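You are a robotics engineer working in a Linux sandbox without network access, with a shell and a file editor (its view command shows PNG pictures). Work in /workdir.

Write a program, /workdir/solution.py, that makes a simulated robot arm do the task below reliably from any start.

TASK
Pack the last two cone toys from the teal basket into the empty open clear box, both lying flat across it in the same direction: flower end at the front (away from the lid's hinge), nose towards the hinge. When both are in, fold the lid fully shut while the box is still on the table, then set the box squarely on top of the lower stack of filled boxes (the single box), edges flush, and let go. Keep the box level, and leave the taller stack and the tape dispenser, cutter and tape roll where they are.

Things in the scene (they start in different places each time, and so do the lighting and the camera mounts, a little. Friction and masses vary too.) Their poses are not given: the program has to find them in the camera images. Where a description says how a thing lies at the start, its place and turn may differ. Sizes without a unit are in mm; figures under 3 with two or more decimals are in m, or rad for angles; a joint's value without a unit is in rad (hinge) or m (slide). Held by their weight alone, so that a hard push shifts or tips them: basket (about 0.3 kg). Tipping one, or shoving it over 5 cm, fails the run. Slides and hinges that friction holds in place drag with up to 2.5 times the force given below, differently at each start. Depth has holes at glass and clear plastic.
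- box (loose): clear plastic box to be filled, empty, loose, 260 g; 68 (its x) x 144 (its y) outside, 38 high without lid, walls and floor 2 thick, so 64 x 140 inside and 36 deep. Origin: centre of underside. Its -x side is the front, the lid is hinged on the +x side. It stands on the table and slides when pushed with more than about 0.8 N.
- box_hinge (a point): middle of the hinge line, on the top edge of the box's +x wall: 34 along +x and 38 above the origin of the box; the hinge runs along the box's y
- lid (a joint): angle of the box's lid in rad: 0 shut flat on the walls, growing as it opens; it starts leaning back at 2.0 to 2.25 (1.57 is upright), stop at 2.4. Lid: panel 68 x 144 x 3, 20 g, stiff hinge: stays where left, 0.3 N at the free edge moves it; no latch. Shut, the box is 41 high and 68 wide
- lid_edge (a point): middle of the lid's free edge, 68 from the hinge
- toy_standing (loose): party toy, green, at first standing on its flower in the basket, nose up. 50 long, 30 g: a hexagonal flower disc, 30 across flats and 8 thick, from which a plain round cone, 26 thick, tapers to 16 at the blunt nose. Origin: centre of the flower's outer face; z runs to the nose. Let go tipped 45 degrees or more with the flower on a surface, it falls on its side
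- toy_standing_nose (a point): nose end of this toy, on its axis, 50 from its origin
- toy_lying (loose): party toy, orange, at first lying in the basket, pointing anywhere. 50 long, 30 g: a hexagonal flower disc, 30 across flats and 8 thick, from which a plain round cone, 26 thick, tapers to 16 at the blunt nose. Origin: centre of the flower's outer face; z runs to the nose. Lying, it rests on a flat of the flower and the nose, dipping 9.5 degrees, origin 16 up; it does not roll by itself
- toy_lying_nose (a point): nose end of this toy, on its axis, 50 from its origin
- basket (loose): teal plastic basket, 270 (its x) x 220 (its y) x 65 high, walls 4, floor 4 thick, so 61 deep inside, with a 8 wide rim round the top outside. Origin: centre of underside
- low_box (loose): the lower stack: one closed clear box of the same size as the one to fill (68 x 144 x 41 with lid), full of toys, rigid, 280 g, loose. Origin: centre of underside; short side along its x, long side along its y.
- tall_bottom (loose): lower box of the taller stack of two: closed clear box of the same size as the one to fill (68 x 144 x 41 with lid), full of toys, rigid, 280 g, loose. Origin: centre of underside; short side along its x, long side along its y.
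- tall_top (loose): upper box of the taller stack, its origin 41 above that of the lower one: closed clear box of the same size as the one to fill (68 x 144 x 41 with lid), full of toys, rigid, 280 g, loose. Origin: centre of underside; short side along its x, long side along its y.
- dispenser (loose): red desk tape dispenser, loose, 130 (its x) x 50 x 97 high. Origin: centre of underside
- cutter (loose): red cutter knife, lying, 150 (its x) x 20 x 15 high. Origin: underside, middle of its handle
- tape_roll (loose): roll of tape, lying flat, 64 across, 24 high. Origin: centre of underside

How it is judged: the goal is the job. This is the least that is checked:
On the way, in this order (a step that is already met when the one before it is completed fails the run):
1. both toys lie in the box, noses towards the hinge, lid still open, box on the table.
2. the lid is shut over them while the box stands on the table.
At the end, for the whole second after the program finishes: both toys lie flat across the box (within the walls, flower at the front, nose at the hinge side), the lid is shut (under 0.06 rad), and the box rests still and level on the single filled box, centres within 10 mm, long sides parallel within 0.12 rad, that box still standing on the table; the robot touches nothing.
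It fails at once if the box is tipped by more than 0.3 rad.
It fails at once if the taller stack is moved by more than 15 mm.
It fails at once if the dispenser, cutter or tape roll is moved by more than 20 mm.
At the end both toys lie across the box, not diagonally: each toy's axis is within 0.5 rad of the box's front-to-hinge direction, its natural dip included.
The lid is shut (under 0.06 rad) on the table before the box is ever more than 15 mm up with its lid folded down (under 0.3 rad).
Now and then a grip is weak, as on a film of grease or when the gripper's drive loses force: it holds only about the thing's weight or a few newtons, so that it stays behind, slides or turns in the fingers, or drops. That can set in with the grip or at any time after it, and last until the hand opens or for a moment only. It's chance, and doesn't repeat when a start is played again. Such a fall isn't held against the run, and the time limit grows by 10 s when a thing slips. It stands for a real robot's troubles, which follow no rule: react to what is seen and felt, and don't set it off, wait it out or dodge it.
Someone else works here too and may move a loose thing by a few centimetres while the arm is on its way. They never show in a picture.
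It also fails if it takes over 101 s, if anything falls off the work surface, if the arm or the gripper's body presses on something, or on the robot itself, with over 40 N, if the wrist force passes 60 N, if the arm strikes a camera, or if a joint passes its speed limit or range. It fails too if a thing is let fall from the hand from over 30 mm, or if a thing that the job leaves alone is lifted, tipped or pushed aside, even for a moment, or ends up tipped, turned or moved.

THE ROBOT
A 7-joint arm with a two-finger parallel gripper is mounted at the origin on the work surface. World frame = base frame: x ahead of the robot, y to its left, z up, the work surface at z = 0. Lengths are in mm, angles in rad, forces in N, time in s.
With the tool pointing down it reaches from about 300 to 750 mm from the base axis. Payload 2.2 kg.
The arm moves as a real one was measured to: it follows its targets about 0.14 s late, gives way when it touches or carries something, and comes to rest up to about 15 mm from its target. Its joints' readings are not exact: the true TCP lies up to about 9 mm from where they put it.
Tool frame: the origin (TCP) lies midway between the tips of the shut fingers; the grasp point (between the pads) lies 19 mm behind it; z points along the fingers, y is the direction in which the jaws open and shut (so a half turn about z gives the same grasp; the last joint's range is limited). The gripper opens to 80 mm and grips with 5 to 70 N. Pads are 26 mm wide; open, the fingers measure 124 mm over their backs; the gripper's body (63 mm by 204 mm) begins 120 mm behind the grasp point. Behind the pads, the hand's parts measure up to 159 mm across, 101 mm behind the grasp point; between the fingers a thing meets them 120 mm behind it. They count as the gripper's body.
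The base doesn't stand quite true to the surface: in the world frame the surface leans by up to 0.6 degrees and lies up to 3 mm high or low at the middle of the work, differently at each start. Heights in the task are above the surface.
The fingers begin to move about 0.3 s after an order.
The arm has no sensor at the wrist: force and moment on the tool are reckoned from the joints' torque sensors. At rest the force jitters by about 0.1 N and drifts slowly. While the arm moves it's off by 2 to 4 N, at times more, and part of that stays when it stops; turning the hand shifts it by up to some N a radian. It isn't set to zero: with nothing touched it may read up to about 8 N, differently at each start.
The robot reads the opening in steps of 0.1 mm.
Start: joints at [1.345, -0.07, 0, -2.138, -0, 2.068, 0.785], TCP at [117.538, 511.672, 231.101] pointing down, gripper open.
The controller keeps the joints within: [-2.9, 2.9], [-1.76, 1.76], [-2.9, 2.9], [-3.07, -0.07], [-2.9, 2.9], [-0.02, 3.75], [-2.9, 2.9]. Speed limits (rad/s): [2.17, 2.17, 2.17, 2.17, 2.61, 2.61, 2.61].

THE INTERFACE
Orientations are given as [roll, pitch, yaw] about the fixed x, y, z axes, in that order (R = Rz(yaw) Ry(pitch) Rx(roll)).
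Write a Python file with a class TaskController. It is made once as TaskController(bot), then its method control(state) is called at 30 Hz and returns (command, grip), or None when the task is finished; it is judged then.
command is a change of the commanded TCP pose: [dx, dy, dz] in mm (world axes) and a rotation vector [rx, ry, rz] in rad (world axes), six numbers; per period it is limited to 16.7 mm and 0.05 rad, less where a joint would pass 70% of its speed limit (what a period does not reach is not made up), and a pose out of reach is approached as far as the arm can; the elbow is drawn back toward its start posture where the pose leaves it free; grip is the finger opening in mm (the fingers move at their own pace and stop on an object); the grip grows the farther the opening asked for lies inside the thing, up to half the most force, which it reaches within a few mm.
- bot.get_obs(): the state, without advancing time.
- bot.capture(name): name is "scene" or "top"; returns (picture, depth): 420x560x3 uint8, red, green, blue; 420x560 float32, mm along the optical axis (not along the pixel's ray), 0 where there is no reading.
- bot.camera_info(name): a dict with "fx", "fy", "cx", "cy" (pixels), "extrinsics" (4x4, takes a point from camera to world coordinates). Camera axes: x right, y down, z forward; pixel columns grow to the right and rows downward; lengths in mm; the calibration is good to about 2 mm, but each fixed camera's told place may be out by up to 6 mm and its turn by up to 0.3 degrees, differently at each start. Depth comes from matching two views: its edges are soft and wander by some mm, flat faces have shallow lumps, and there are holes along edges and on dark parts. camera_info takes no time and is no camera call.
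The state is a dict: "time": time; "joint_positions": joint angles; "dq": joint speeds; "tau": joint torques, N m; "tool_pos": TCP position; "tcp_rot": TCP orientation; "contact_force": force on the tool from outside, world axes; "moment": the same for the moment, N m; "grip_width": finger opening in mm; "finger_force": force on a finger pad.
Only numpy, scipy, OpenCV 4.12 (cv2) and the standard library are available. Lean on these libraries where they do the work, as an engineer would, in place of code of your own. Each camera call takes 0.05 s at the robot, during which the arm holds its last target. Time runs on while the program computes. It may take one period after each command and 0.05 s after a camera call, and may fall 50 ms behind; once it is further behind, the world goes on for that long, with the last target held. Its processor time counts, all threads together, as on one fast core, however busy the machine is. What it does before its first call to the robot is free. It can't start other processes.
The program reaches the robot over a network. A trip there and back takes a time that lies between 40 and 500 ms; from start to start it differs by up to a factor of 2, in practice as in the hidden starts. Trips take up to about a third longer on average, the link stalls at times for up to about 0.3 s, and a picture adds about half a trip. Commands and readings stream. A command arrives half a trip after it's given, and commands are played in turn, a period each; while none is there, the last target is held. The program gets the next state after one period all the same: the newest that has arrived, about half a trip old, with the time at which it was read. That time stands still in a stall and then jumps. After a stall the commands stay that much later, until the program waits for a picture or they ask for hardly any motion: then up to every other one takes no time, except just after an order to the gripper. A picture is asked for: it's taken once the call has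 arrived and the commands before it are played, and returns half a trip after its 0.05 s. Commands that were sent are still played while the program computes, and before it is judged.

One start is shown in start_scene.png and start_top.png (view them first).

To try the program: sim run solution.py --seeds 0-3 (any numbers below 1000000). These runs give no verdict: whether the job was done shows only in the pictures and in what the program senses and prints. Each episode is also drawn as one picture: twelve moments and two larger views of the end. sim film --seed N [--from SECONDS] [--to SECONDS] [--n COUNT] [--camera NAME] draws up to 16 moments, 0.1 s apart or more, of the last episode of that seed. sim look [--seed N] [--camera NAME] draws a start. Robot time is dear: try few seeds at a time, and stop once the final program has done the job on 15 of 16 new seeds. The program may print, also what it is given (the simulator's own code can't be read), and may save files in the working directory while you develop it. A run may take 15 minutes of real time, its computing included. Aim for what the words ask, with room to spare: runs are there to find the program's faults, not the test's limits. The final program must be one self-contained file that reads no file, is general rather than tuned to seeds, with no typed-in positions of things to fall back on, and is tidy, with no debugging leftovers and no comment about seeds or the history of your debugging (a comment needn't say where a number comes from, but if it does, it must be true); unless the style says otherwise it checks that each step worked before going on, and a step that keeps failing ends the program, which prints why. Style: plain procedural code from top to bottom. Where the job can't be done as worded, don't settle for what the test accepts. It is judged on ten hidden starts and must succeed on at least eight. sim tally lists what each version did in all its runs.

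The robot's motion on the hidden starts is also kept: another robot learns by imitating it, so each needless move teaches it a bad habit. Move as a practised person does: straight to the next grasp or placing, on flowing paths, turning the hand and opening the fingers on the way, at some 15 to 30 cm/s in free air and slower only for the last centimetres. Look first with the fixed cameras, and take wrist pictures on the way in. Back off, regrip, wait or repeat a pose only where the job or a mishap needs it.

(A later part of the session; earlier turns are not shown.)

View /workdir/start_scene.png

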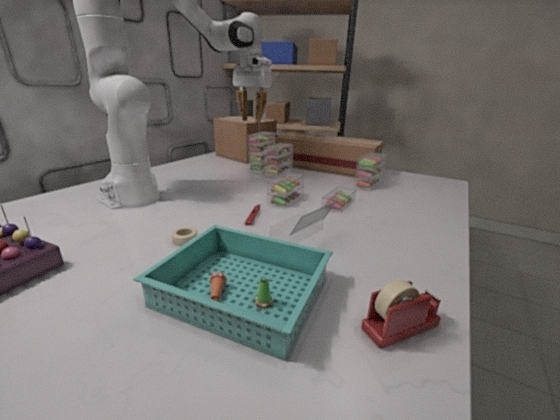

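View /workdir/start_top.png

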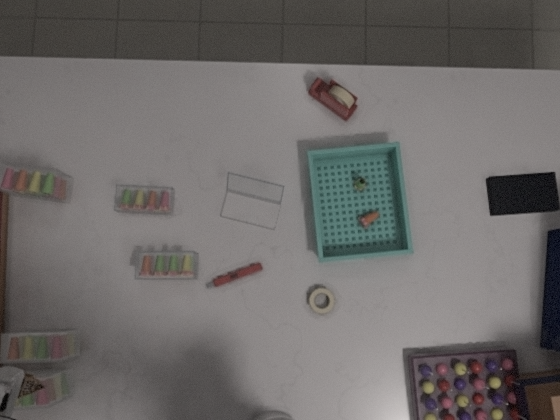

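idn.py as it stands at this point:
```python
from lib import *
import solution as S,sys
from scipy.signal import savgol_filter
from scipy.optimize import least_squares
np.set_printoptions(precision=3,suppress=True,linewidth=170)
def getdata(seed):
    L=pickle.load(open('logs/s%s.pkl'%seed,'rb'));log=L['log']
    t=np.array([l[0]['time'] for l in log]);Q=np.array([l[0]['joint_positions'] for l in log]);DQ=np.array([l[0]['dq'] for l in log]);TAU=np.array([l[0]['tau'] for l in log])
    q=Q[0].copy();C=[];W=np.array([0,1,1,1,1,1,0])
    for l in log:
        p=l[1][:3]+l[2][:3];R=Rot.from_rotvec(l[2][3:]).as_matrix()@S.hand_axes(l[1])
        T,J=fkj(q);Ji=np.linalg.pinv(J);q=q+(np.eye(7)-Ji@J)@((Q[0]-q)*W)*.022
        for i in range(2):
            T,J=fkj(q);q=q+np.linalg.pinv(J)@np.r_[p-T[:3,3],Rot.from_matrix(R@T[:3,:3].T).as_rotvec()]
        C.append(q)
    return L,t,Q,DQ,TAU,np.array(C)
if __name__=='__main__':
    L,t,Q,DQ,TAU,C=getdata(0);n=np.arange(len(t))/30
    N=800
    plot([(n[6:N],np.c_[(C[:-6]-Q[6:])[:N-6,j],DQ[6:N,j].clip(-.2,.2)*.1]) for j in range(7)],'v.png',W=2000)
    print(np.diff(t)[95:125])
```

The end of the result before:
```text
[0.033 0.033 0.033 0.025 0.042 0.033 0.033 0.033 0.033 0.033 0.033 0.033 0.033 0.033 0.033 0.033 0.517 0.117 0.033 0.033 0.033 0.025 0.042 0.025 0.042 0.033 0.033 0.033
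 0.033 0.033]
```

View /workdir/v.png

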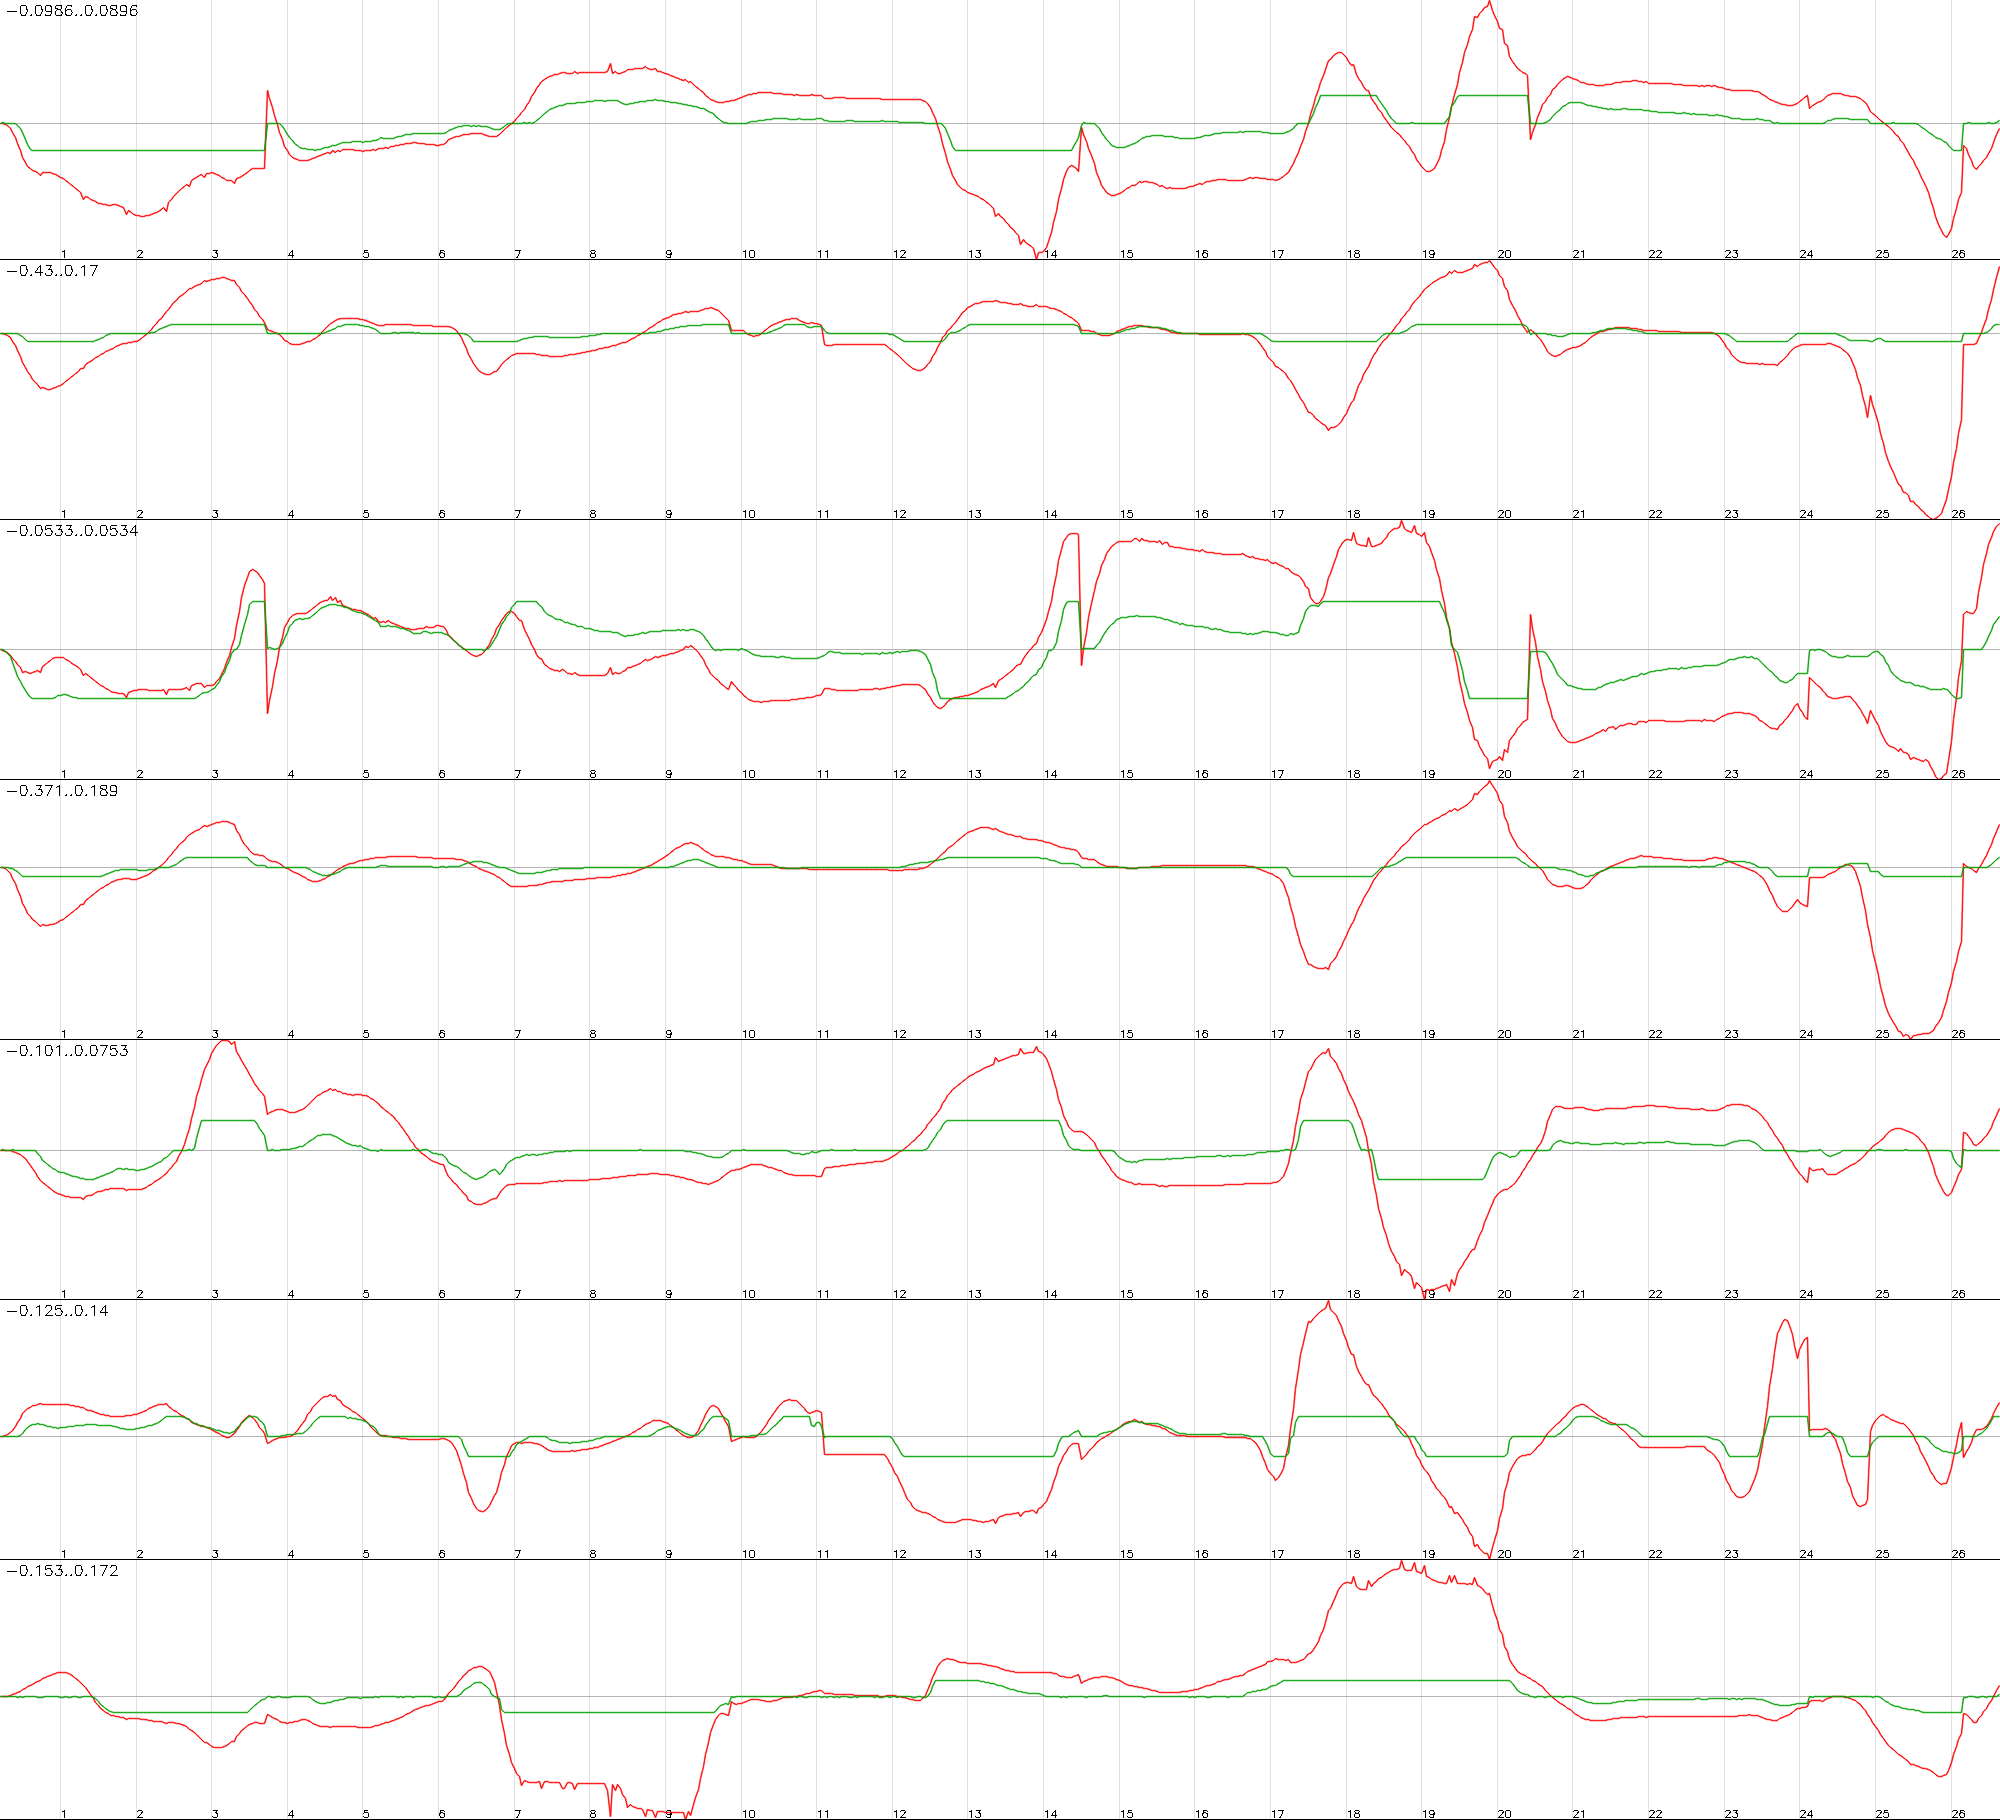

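```bash
cd /workdir; cat > idn2.py <<'E'
from idn import *
MASS=[4.97,.647,3.228,3.588,1.226,1.667,.736+.9]
COM=[(.004,.002,-.048),(-.003,-.029,.003),(.0275,.039,-.0665),(-.053,.104,.027),(-.012,.041,-.038),(.06,-.014,-.0105),(.005,0,.115)]
INER=[.01,.02,.03,.025,.025,.004,.008]
def inertia(q):
    F=frames(q);z=F[:,:3,2];o=F[:,:3,3]/1000;M=np.zeros((7,7));g=np.zeros(7)
    for i in range(7):
        c=o[i]+F[i,:3,:3]@COM[i];Jv=np.cross(z,c-o).T;Jv[:,i+1:]=0;Jw=z.T.copy();Jw[:,i+1:]=0
        M+=MASS[i]*Jv.T@Jv+INER[i]*Jw.T@Jw
    return M
def prep(seed,N):
    L,t,Q,DQ,TAU,C=getdata(seed);t,Q,DQ,C=t[:N],Q[:N],DQ[:N],C[:N]
    F=np.array([l[0]['finger_force'] for l in L['log']])[:N]
    ok=np.ones(len(t),bool);ok[:12]=0
    for i in np.flatnonzero(abs(np.diff(t)-.033)>.015): ok[max(0,i-3):i+9]=0
    A=savgol_filter(DQ,5,2,deriv=1,axis=0)*30
    J=np.array([fkj(q)[1] for q in Q]);J[:,:3]/=1000;Z=np.array([fkj(q)[0][:3,2] for q in Q]);M=np.array([inertia(q) for q in Q])
    # nominal-time resampling error
    tt=np.zeros(len(t))
    return dict(t=t,Q=Q,DQ=DQ,C=C,A=A,J=J,Z=Z,M=M,ok=ok)
def unpack(x): return dict(kq=x[:7],kd=x[7:14],f=x[14:21],kx=x[21],kr=x[22],dx=x[23],dr=x[24],off=x[25],d=x[26],arm=x[27],ms=x[28],g=x[29])
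x0=np.r_[40,30,50,25,35,25,10,4,6,5,5,3,2,1,.6,.6,.6,.6,.5,.3,.3,750,15,37,2,.2,5,.1,1,0]
def mats(p,J,Z):
    J=J.copy();J[:,:3]+=np.cross(J[:,3:],-p['off']*Z[:,:,None],axis=1)
    Jt=J.transpose(0,2,1)
    return np.diag(p['kq'])+Jt@(np.array([p['kx']]*3+[p['kr']]*3)[:,None]*J),np.diag(p['kd'])+Jt@(np.array([p['dx']]*3+[p['dr']]*3)[:,None]*J)
def torque(x,D):
    p=unpack(x);K,B=mats(p,D['J'],D['Z']);i=np.arange(len(D['t']))
    C=np.array([np.interp(i-p['d'],i,c) for c in D['C'].T]).T
    mv=lambda A,b:np.einsum('nij,nj->ni',A,b)
    return mv(K,C-D['Q'])-mv(B,D['DQ'])-p['ms']*mv(D['M'],D['A'])-p['arm']*D['A']-p['g']*D['J'][:,2],K
def res(x,D):
    p=unpack(x);tau,K=torque(x,D);mov=abs(D['DQ'])>.012
    r=np.where(mov,tau-p['f']*np.sign(D['DQ']),np.maximum(abs(tau)-p['f'],0))
    return np.r_[(r[D['ok']]/np.sqrt(np.einsum('nii->ni',K)[D['ok']]/50)).ravel(),(x[21]-750)*1,(x-x0)/(abs(x0)+.3)*.3]
if __name__=='__main__':
    D=prep(0,715)
    r=least_squares(res,x0,args=(D,),loss='soft_l1',f_scale=.1,x_scale=abs(x0)+.1)
    print(unpack(r.x),r.fun.std());np.save('x.npy',r.x)
    tau,K=torque(r.x,D);n=np.arange(len(tau))/30;tau[~D['ok']]=0
    plot([(n,np.c_[tau[:,j].clip(-3,3),D['DQ'][:,j].clip(-.02,.02)*50*r.x[14+j]]) for j in range(7)],'v.png',W=2000)
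E
python3 idn2.py
```

View /workdir/v.png

```text
{'kq': array([-0.382,  9.252, 53.867, 32.921, 33.861, 35.306, 10.775]), 'kd': array([-0.281,  2.526,  5.508,  7.192,  2.328,  2.952,  1.059]), 'f': array([0.882, 1.941, 0.385, 1.524, 1.038, 0.439, 0.472]), 'kx': np.float64(749.9436213862037), 'kr': np.float64(22.811458373280157), 'dx': np.float64(76.70830725128822), 'dr': np.float64(3.0492814226851457), 'off': np.float64(0.2116304701355937), 'd': np.float64(5.744702598562545), 'arm': np.float64(0.0002047418973993305), 'ms': np.float64(1.4535006387846994), 'g': np.float64(2.744140786686699)} 0.298342549290893
```

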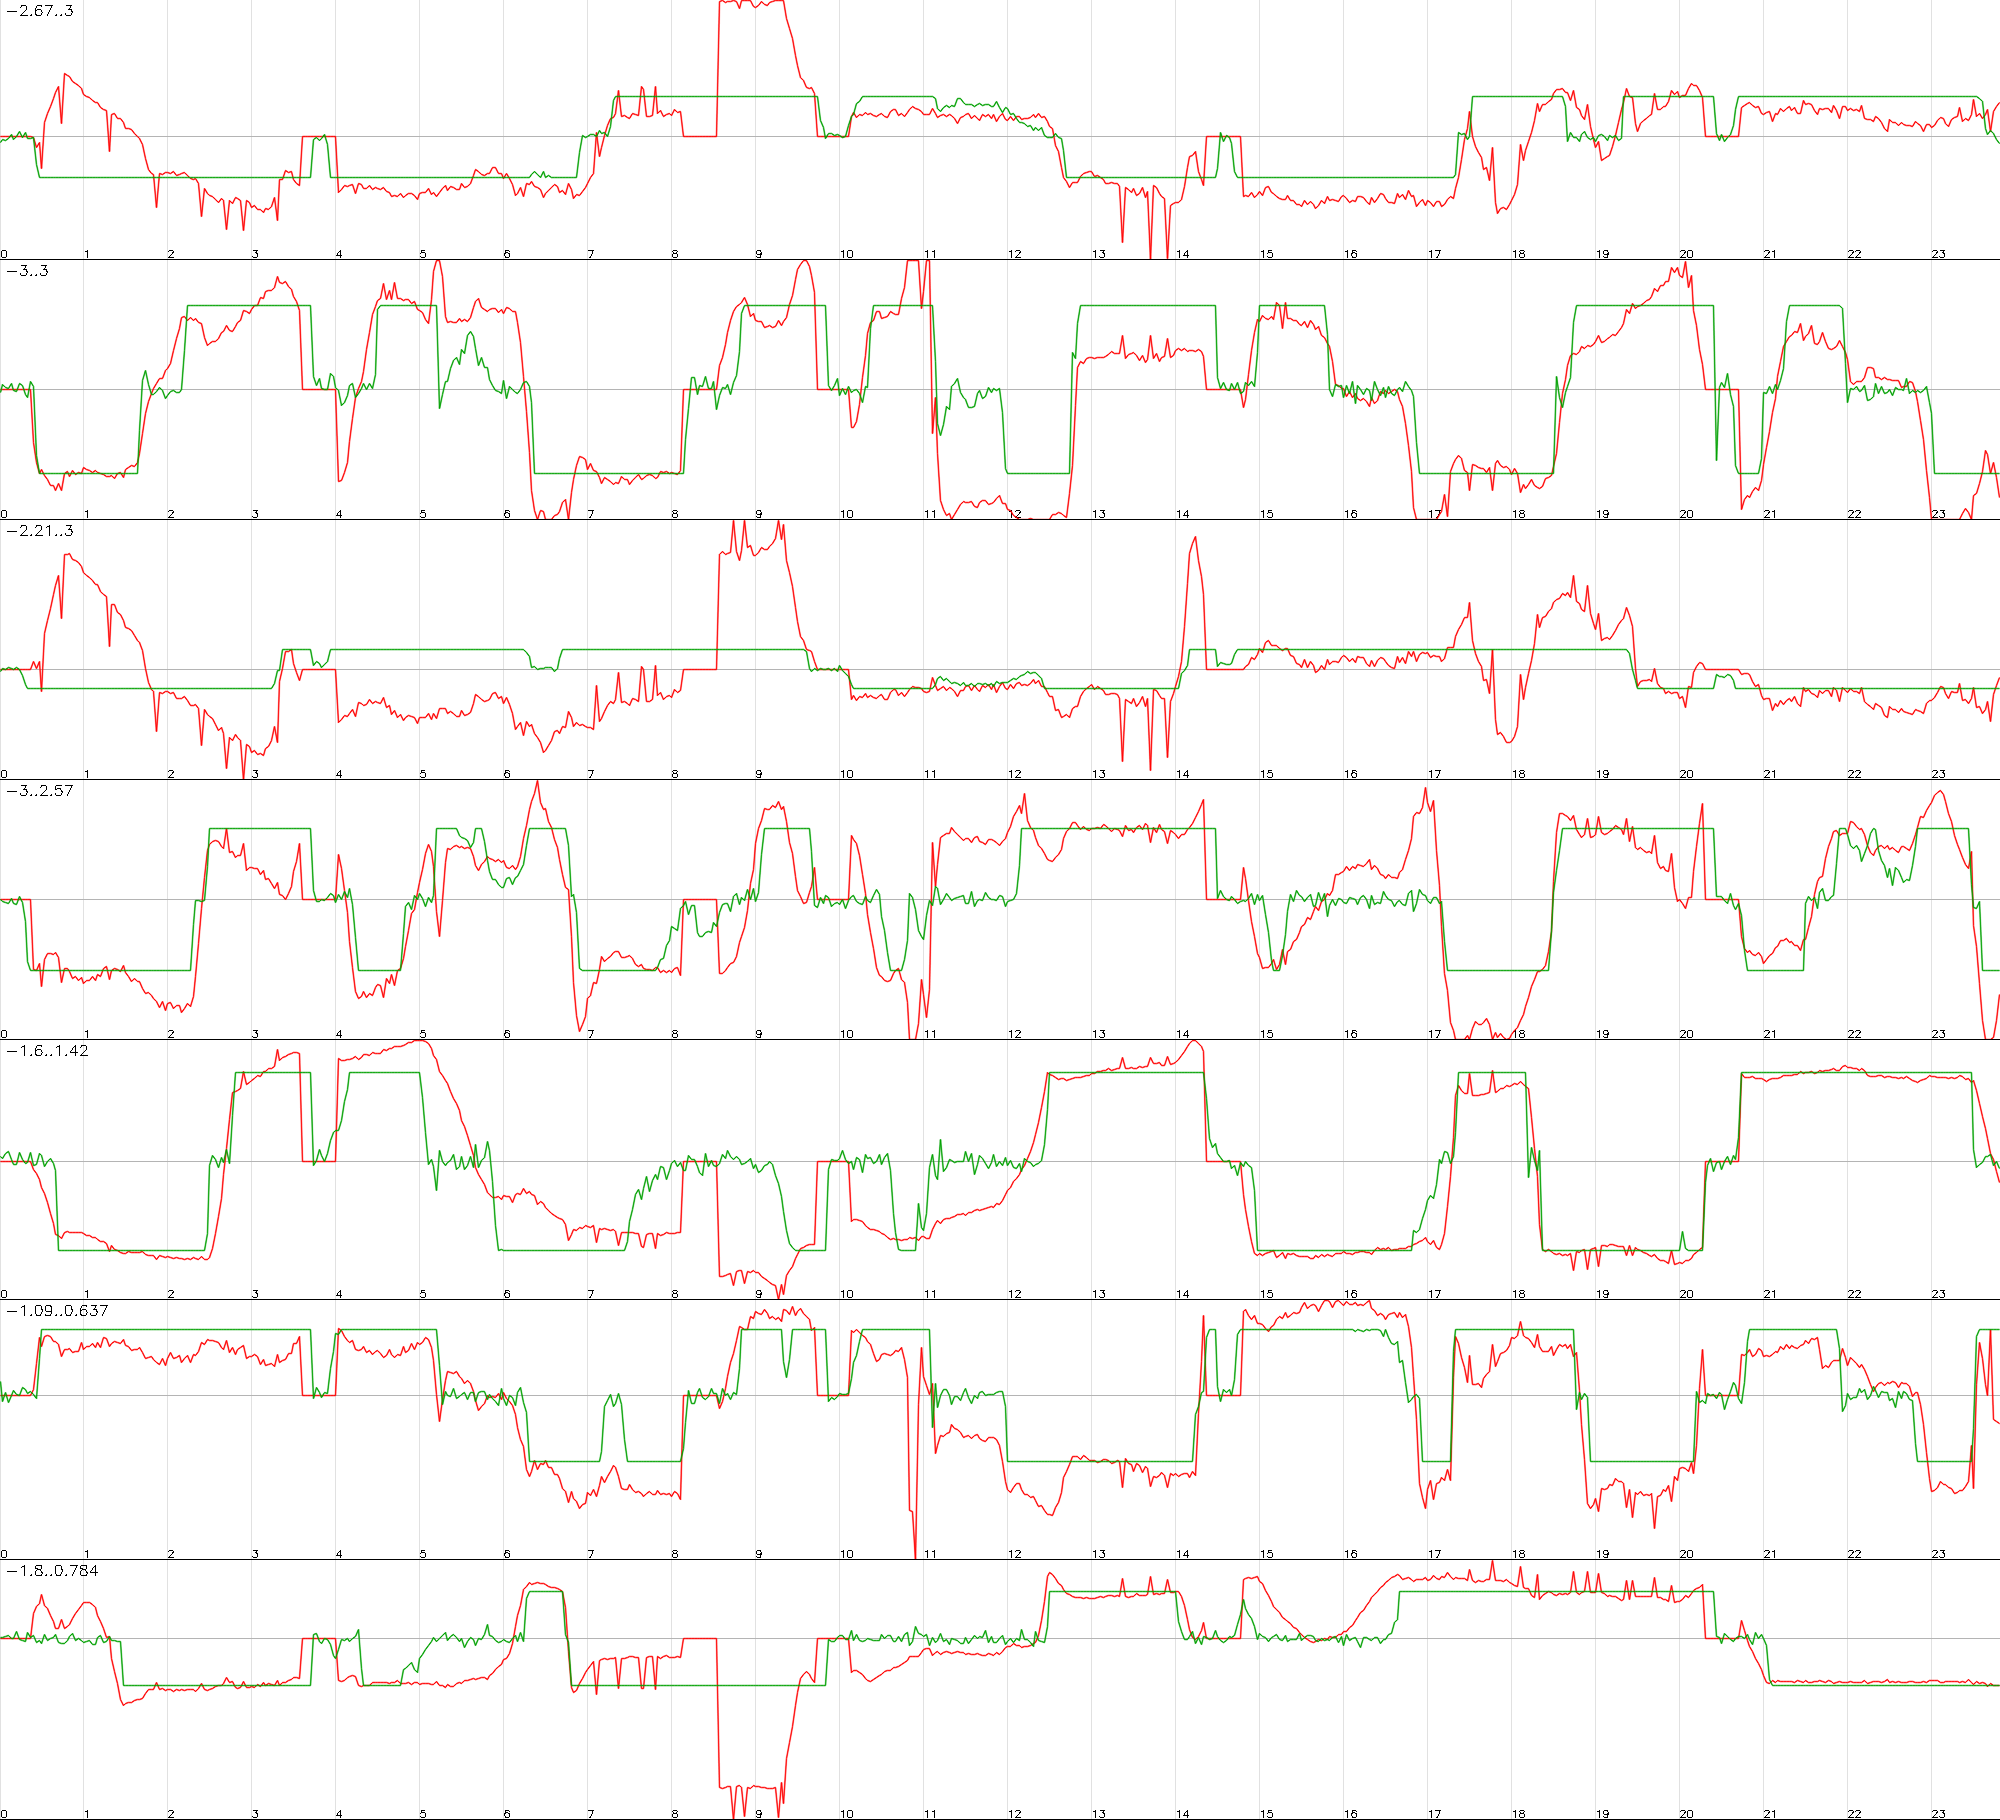

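```bash
cd /workdir; cat > idn3.py <<'E'
from idn2 import *
D=prep(0,715);D['ok'][243:295]=0;D['ok'][150:162]=0;D['ok'][318:336]=0
# nuisance: smooth null-space offset of the commanded joints
N=len(D['t']);NS=np.array([np.linalg.svd(fkj(q)[1])[2][-1] for q in D['C']]);NS*=np.sign(NS[:,2:3])
kn=np.arange(0,N+20,20);C0=D['C'].copy();Q0=C0[0]
def res2(x):
    D['C']=C0+NS*np.interp(np.arange(N),kn,x[30:])[:,None]
    return np.r_[res(x[:30],D),np.diff(x[30:])*10,(x[[0,2]]-x0[[0,2]])*.02]
xx=np.r_[x0,np.zeros(len(kn))]
r=least_squares(res2,xx,loss='soft_l1',f_scale=.1,x_scale=abs(xx)+.05,max_nfev=40)
print(unpack(r.x),r.fun.std());print(r.x[30:]);np.save('x.npy',r.x[:30]);res2(r.x)
tau,K=torque(r.x[:30],D);n=np.arange(len(tau))/30;tau[~D['ok']]=0
plot([(n,np.c_[tau[:,j].clip(-3,3),D['DQ'][:,j].clip(-.02,.02)*50*r.x[14+j]]) for j in range(7)],'v.png',W=2000)
E
python3 idn3.py
```

View /workdir/v.png

```text
{'kq': array([-33.903,  10.977,  44.006,  35.844,  39.406,  35.48 ,  11.059]), 'kd': array([-3.189,  2.903,  4.088,  7.309,  2.313,  2.458,  0.963]), 'f': array([0.096, 1.942, 0.112, 1.484, 1.184, 0.491, 0.585]), 'kx': np.float64(749.9725937981015), 'kr': np.float64(31.230285754310568), 'dx': np.float64(65.21755297895365), 'dr': np.float64(3.5341937172368345), 'off': np.float64(0.2049000218161612), 'd': np.float64(6.163215159975637), 'arm': np.float64(-0.034663774492637654), 'ms': np.float64(1.380929716209375), 'g': np.float64(2.8960375945405556)} 0.18639112239004976
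[-0.009 -0.057 -0.019  0.017  0.065  0.031  0.03   0.037  0.026  0.042  0.045  0.002  0.006  0.007  0.007  0.007  0.005  0.006  0.     0.019  0.028  0.03   0.006  0.002
  0.005  0.003  0.039  0.011 -0.05  -0.    -0.003 -0.003  0.003  0.006  0.007  0.     0.005]
```

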